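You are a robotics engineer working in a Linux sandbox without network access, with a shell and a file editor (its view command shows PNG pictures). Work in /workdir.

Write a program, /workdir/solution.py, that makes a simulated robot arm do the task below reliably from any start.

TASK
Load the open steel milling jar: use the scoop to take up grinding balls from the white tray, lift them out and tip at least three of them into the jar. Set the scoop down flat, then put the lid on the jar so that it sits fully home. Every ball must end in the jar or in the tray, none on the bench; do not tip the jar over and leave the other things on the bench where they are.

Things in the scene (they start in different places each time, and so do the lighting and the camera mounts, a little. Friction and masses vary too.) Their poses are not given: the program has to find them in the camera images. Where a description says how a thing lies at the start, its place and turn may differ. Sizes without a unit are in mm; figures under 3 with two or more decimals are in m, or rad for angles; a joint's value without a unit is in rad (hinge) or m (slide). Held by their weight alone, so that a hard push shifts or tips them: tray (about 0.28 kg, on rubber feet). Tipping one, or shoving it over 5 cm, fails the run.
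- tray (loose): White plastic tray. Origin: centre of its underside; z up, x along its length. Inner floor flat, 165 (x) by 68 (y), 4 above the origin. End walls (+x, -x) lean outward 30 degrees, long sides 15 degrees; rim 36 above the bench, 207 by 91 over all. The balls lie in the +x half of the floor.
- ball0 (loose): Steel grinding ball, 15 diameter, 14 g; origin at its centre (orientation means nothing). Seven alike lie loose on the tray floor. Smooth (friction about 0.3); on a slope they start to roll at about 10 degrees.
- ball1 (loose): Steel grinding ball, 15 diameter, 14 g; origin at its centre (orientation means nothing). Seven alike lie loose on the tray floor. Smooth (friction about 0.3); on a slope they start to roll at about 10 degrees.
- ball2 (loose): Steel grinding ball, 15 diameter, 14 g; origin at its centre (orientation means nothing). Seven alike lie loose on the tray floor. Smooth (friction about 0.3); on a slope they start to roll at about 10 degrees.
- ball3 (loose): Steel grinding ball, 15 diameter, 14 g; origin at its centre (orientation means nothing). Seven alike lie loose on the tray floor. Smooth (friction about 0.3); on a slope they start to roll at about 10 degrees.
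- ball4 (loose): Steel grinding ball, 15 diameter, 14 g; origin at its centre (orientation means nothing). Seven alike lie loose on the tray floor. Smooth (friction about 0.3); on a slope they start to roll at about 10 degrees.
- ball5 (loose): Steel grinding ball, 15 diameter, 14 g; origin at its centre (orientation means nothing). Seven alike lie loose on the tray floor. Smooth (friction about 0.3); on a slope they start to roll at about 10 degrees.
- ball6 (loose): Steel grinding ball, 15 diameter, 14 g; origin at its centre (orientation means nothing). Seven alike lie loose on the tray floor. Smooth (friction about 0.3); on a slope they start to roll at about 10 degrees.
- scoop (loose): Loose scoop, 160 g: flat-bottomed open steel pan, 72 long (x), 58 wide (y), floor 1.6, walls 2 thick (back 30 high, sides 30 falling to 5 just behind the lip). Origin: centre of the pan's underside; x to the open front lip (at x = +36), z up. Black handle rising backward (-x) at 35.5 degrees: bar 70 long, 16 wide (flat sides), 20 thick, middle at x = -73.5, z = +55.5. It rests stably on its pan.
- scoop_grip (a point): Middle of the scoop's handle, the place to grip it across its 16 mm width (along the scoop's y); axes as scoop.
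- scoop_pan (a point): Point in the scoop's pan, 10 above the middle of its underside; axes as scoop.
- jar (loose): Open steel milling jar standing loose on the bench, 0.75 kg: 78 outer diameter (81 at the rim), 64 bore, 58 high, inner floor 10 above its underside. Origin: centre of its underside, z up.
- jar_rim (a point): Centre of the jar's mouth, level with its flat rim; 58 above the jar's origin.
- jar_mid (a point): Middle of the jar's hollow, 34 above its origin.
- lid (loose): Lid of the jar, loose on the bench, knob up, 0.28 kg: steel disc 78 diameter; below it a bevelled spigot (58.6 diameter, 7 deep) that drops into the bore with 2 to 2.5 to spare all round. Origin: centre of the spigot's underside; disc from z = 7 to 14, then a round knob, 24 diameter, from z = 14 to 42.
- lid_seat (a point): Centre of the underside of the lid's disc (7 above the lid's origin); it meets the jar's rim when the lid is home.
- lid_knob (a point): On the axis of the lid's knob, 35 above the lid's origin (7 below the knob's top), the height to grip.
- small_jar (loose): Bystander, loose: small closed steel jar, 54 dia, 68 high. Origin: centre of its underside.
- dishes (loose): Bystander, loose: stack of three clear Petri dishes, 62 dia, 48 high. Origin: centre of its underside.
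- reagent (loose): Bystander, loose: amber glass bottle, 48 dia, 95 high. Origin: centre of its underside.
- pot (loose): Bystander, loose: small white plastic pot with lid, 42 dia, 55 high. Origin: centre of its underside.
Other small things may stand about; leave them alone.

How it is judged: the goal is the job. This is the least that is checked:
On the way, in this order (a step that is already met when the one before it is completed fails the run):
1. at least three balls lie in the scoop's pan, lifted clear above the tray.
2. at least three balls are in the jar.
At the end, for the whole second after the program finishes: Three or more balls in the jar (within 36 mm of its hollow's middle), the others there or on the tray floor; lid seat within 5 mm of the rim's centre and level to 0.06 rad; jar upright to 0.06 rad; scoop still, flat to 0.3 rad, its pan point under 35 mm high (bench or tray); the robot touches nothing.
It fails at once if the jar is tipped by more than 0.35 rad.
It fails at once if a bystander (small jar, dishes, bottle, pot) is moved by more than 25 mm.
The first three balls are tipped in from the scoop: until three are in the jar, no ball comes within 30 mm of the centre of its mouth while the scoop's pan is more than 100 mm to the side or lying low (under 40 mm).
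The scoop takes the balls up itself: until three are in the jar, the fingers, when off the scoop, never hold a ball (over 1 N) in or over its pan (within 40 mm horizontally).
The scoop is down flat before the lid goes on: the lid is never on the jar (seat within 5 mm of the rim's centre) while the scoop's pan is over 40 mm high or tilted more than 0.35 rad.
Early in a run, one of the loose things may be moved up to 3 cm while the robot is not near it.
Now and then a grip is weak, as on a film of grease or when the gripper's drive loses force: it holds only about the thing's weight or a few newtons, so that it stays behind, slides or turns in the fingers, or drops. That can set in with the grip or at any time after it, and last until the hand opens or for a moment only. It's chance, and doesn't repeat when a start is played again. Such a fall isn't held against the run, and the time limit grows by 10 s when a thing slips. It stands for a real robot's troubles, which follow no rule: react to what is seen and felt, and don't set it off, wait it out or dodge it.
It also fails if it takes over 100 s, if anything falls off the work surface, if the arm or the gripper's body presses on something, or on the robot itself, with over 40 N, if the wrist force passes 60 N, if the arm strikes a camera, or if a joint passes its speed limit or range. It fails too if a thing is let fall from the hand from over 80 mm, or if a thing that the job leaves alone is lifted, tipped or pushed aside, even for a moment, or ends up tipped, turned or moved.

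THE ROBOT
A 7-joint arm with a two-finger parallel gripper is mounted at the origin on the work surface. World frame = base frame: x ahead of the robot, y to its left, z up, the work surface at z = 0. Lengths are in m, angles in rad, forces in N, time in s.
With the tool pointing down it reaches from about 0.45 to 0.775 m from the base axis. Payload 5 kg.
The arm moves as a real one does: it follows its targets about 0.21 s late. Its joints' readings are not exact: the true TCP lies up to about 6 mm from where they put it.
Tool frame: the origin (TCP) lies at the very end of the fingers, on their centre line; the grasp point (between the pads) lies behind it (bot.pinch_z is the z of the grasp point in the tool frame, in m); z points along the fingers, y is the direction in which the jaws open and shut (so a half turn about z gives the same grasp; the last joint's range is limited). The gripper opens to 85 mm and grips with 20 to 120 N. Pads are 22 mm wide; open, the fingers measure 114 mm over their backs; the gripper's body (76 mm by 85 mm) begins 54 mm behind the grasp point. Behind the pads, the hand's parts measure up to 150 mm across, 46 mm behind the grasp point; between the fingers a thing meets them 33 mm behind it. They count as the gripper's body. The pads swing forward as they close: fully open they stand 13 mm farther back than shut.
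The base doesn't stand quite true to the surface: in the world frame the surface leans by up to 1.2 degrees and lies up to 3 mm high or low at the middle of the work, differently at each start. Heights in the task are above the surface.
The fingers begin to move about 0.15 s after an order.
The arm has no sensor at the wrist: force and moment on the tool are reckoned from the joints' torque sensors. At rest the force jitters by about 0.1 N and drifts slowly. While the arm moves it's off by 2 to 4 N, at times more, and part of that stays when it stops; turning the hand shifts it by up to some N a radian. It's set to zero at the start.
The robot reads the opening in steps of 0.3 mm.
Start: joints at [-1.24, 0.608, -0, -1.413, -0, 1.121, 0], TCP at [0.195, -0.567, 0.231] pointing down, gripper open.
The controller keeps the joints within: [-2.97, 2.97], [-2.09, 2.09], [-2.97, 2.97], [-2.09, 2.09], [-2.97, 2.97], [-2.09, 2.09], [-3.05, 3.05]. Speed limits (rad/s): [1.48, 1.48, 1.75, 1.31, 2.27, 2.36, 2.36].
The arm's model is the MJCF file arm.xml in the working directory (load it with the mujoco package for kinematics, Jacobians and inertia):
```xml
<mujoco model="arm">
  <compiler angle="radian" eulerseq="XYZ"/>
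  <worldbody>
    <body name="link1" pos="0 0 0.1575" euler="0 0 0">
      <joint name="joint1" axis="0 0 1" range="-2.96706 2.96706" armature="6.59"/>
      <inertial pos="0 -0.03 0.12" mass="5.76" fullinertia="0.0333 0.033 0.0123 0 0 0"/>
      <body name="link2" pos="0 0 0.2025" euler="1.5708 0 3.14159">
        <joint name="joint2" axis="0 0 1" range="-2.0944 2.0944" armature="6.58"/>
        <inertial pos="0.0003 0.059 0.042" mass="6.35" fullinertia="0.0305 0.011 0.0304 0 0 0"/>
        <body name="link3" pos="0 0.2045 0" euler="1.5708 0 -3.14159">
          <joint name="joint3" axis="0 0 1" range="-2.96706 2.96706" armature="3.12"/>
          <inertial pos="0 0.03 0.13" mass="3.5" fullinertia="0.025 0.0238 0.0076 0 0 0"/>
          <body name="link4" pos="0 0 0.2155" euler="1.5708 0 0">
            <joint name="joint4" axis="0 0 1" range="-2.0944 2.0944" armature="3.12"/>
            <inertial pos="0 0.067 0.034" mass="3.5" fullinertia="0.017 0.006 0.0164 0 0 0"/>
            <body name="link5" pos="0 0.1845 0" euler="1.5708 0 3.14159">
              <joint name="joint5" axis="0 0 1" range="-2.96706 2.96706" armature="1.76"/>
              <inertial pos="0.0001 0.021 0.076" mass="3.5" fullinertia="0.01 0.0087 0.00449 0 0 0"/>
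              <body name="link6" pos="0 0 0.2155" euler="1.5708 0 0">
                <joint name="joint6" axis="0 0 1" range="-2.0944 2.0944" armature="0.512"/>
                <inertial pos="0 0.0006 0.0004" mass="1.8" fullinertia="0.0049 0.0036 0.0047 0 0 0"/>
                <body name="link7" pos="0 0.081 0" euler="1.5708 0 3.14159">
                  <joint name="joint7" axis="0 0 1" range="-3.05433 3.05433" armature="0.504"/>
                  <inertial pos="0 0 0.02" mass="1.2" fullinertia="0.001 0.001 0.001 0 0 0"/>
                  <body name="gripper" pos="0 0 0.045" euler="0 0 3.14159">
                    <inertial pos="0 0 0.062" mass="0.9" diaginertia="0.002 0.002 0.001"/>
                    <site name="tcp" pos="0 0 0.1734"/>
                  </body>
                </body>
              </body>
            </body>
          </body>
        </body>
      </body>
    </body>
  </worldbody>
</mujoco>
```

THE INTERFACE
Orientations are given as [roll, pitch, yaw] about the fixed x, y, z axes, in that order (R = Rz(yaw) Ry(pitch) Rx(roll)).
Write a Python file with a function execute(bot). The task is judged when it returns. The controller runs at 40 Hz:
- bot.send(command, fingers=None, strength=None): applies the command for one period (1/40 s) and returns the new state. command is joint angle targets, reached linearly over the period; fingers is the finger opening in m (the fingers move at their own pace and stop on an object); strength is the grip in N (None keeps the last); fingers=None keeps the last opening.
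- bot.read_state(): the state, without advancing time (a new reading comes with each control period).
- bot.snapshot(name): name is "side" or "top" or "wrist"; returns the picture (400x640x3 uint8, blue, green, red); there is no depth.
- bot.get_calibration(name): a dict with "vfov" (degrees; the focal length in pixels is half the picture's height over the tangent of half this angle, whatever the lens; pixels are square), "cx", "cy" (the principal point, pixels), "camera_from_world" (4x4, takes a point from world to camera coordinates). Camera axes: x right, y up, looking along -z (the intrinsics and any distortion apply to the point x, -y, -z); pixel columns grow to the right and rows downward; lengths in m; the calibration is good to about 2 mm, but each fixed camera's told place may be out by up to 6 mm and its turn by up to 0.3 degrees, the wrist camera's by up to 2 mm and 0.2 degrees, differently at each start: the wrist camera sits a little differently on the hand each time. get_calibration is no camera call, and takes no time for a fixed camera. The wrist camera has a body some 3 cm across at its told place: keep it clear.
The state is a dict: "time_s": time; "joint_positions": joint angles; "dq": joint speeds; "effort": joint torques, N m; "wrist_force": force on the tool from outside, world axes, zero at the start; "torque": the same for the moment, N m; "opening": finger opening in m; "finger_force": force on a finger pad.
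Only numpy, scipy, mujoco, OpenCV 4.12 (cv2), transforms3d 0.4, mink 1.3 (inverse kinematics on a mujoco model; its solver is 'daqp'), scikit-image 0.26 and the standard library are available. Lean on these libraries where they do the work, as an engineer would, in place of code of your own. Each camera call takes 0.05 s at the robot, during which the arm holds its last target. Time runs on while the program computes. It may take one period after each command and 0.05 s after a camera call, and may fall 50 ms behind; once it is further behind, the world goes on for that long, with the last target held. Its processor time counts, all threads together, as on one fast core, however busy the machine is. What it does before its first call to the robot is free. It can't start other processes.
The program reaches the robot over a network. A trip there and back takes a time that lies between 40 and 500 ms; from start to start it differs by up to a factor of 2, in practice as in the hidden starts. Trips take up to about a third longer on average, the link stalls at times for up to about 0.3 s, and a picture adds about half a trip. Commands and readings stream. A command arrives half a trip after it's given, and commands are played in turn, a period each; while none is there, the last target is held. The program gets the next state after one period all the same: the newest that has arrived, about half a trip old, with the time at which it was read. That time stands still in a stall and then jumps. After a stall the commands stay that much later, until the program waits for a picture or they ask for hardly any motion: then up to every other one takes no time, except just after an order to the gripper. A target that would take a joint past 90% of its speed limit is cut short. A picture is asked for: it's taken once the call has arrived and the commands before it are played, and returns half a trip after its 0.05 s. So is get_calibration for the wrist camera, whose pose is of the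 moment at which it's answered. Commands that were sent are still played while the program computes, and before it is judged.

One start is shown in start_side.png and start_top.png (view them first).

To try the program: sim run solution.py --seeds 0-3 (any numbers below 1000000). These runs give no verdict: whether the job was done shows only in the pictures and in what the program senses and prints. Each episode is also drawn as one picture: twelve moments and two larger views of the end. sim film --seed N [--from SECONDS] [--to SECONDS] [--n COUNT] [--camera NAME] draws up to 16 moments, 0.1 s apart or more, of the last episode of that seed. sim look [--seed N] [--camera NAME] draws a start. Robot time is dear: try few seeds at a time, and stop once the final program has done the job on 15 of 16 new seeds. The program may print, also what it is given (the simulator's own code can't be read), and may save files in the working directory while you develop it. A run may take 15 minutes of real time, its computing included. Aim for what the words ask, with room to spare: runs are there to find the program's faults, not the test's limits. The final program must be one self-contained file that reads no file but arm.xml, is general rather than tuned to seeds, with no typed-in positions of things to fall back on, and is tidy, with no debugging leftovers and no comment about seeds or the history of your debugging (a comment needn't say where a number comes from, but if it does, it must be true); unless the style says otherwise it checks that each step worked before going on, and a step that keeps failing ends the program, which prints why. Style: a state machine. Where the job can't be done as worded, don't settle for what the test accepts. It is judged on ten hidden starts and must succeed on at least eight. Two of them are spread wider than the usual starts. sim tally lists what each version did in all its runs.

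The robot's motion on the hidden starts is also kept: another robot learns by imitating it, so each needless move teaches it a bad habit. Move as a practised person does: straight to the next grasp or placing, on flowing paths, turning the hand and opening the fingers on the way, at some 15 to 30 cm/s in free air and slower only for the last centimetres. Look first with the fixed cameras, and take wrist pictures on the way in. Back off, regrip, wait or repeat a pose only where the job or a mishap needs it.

```bash
cd /workdir; ls -la; sim --help; nproc; python -V
```

View /workdir/start_side.png

View /workdir/start_top.png

```text
total 636
drwxr-xr-x  3 agent agent   4096 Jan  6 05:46 .
drwxr-xr-x 23 root  root    4096 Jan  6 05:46 ..
-rw-r--r--  1 agent agent   2247 Jan  1  1970 arm.xml
drwxr-xr-x  2 agent agent   4096 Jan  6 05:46 pics
-rw-r--r--  1 agent agent 310629 Jan  1  1970 start_side.png
-rw-r--r--  1 agent agent 320783 Jan  1  1970 start_top.png
usage: sim [-h] {run,look,film,tally} ...

positional arguments:
  {run,look,film,tally}

options:
  -h, --help            show this help message and exit
4
Python 3.13.15
```

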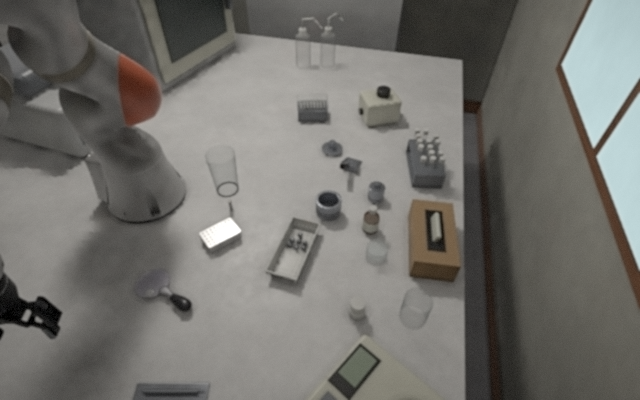

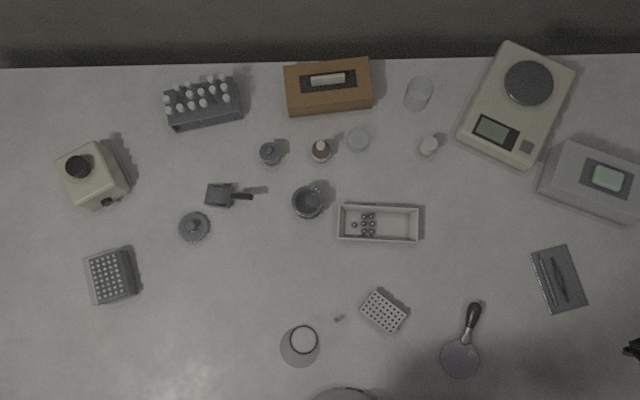

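```bash
cd /workdir; for c in run look film tally; do sim $c --help; done; ls pics; sim tally; sim look --seed 1; ls pics; which sim; pip list 2>/dev/null | head -60
```

```text
usage: sim run [-h] [--seeds SEEDS] [--film] program

positional arguments:
  program

options:
  -h, --help     show this help message and exit
  --seeds SEEDS
  --film
usage: sim look [-h] [--seed SEED] [--camera CAMERA]

options:
  -h, --help       show this help message and exit
  --seed SEED
  --camera CAMERA
usage: sim film [-h] [--seed SEED] [--from START] [--to STOP] [--n N]
                [--camera CAMERA]

options:
  -h, --help       show this help message and exit
  --seed SEED
  --from START
  --to STOP
  --n N
  --camera CAMERA
usage: sim tally [-h] [program]

positional arguments:
  program

options:
  -h, --help  show this help message and exit
no runs yet
picture: /workdir/pics/look_1.png
look_1.png
/bin/sim
```

View /workdir/pics/look_1.png

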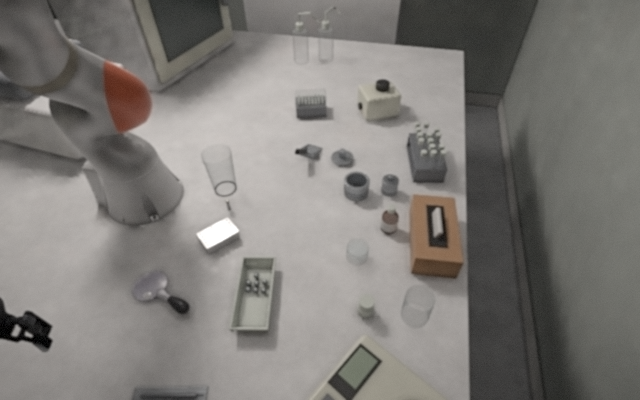

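```bash
cd /workdir; mkdir -p looks; for s in $(seq 0 11); do sim look --seed $s --camera top >/dev/null; f=$(ls -t pics | head -1); cp pics/$f looks/top_$s.png; done; ls pics; sim look --seed 0 --camera wrist
python -c "
import cv2,numpy as np
ims=[cv2.imread(f'looks/top_{s}.png')[90:340,120:520] for s in range(12)]
im=np.vstack([np.hstack(ims[i*3:i*3+3]) for i in range(4)])
cv2.imwrite('m.png',cv2.resize(im,None,fx=1.5,fy=1.5,interpolation=cv2.INTER_CUBIC))"
```

View /workdir/m.png

```text
look_1.png
look_10.png
look_11.png
look_12.png
look_13.png
look_2.png
look_3.png
look_4.png
look_5.png
look_6.png
look_7.png
look_8.png
look_9.png
picture: /workdir/pics/look_14.png
```

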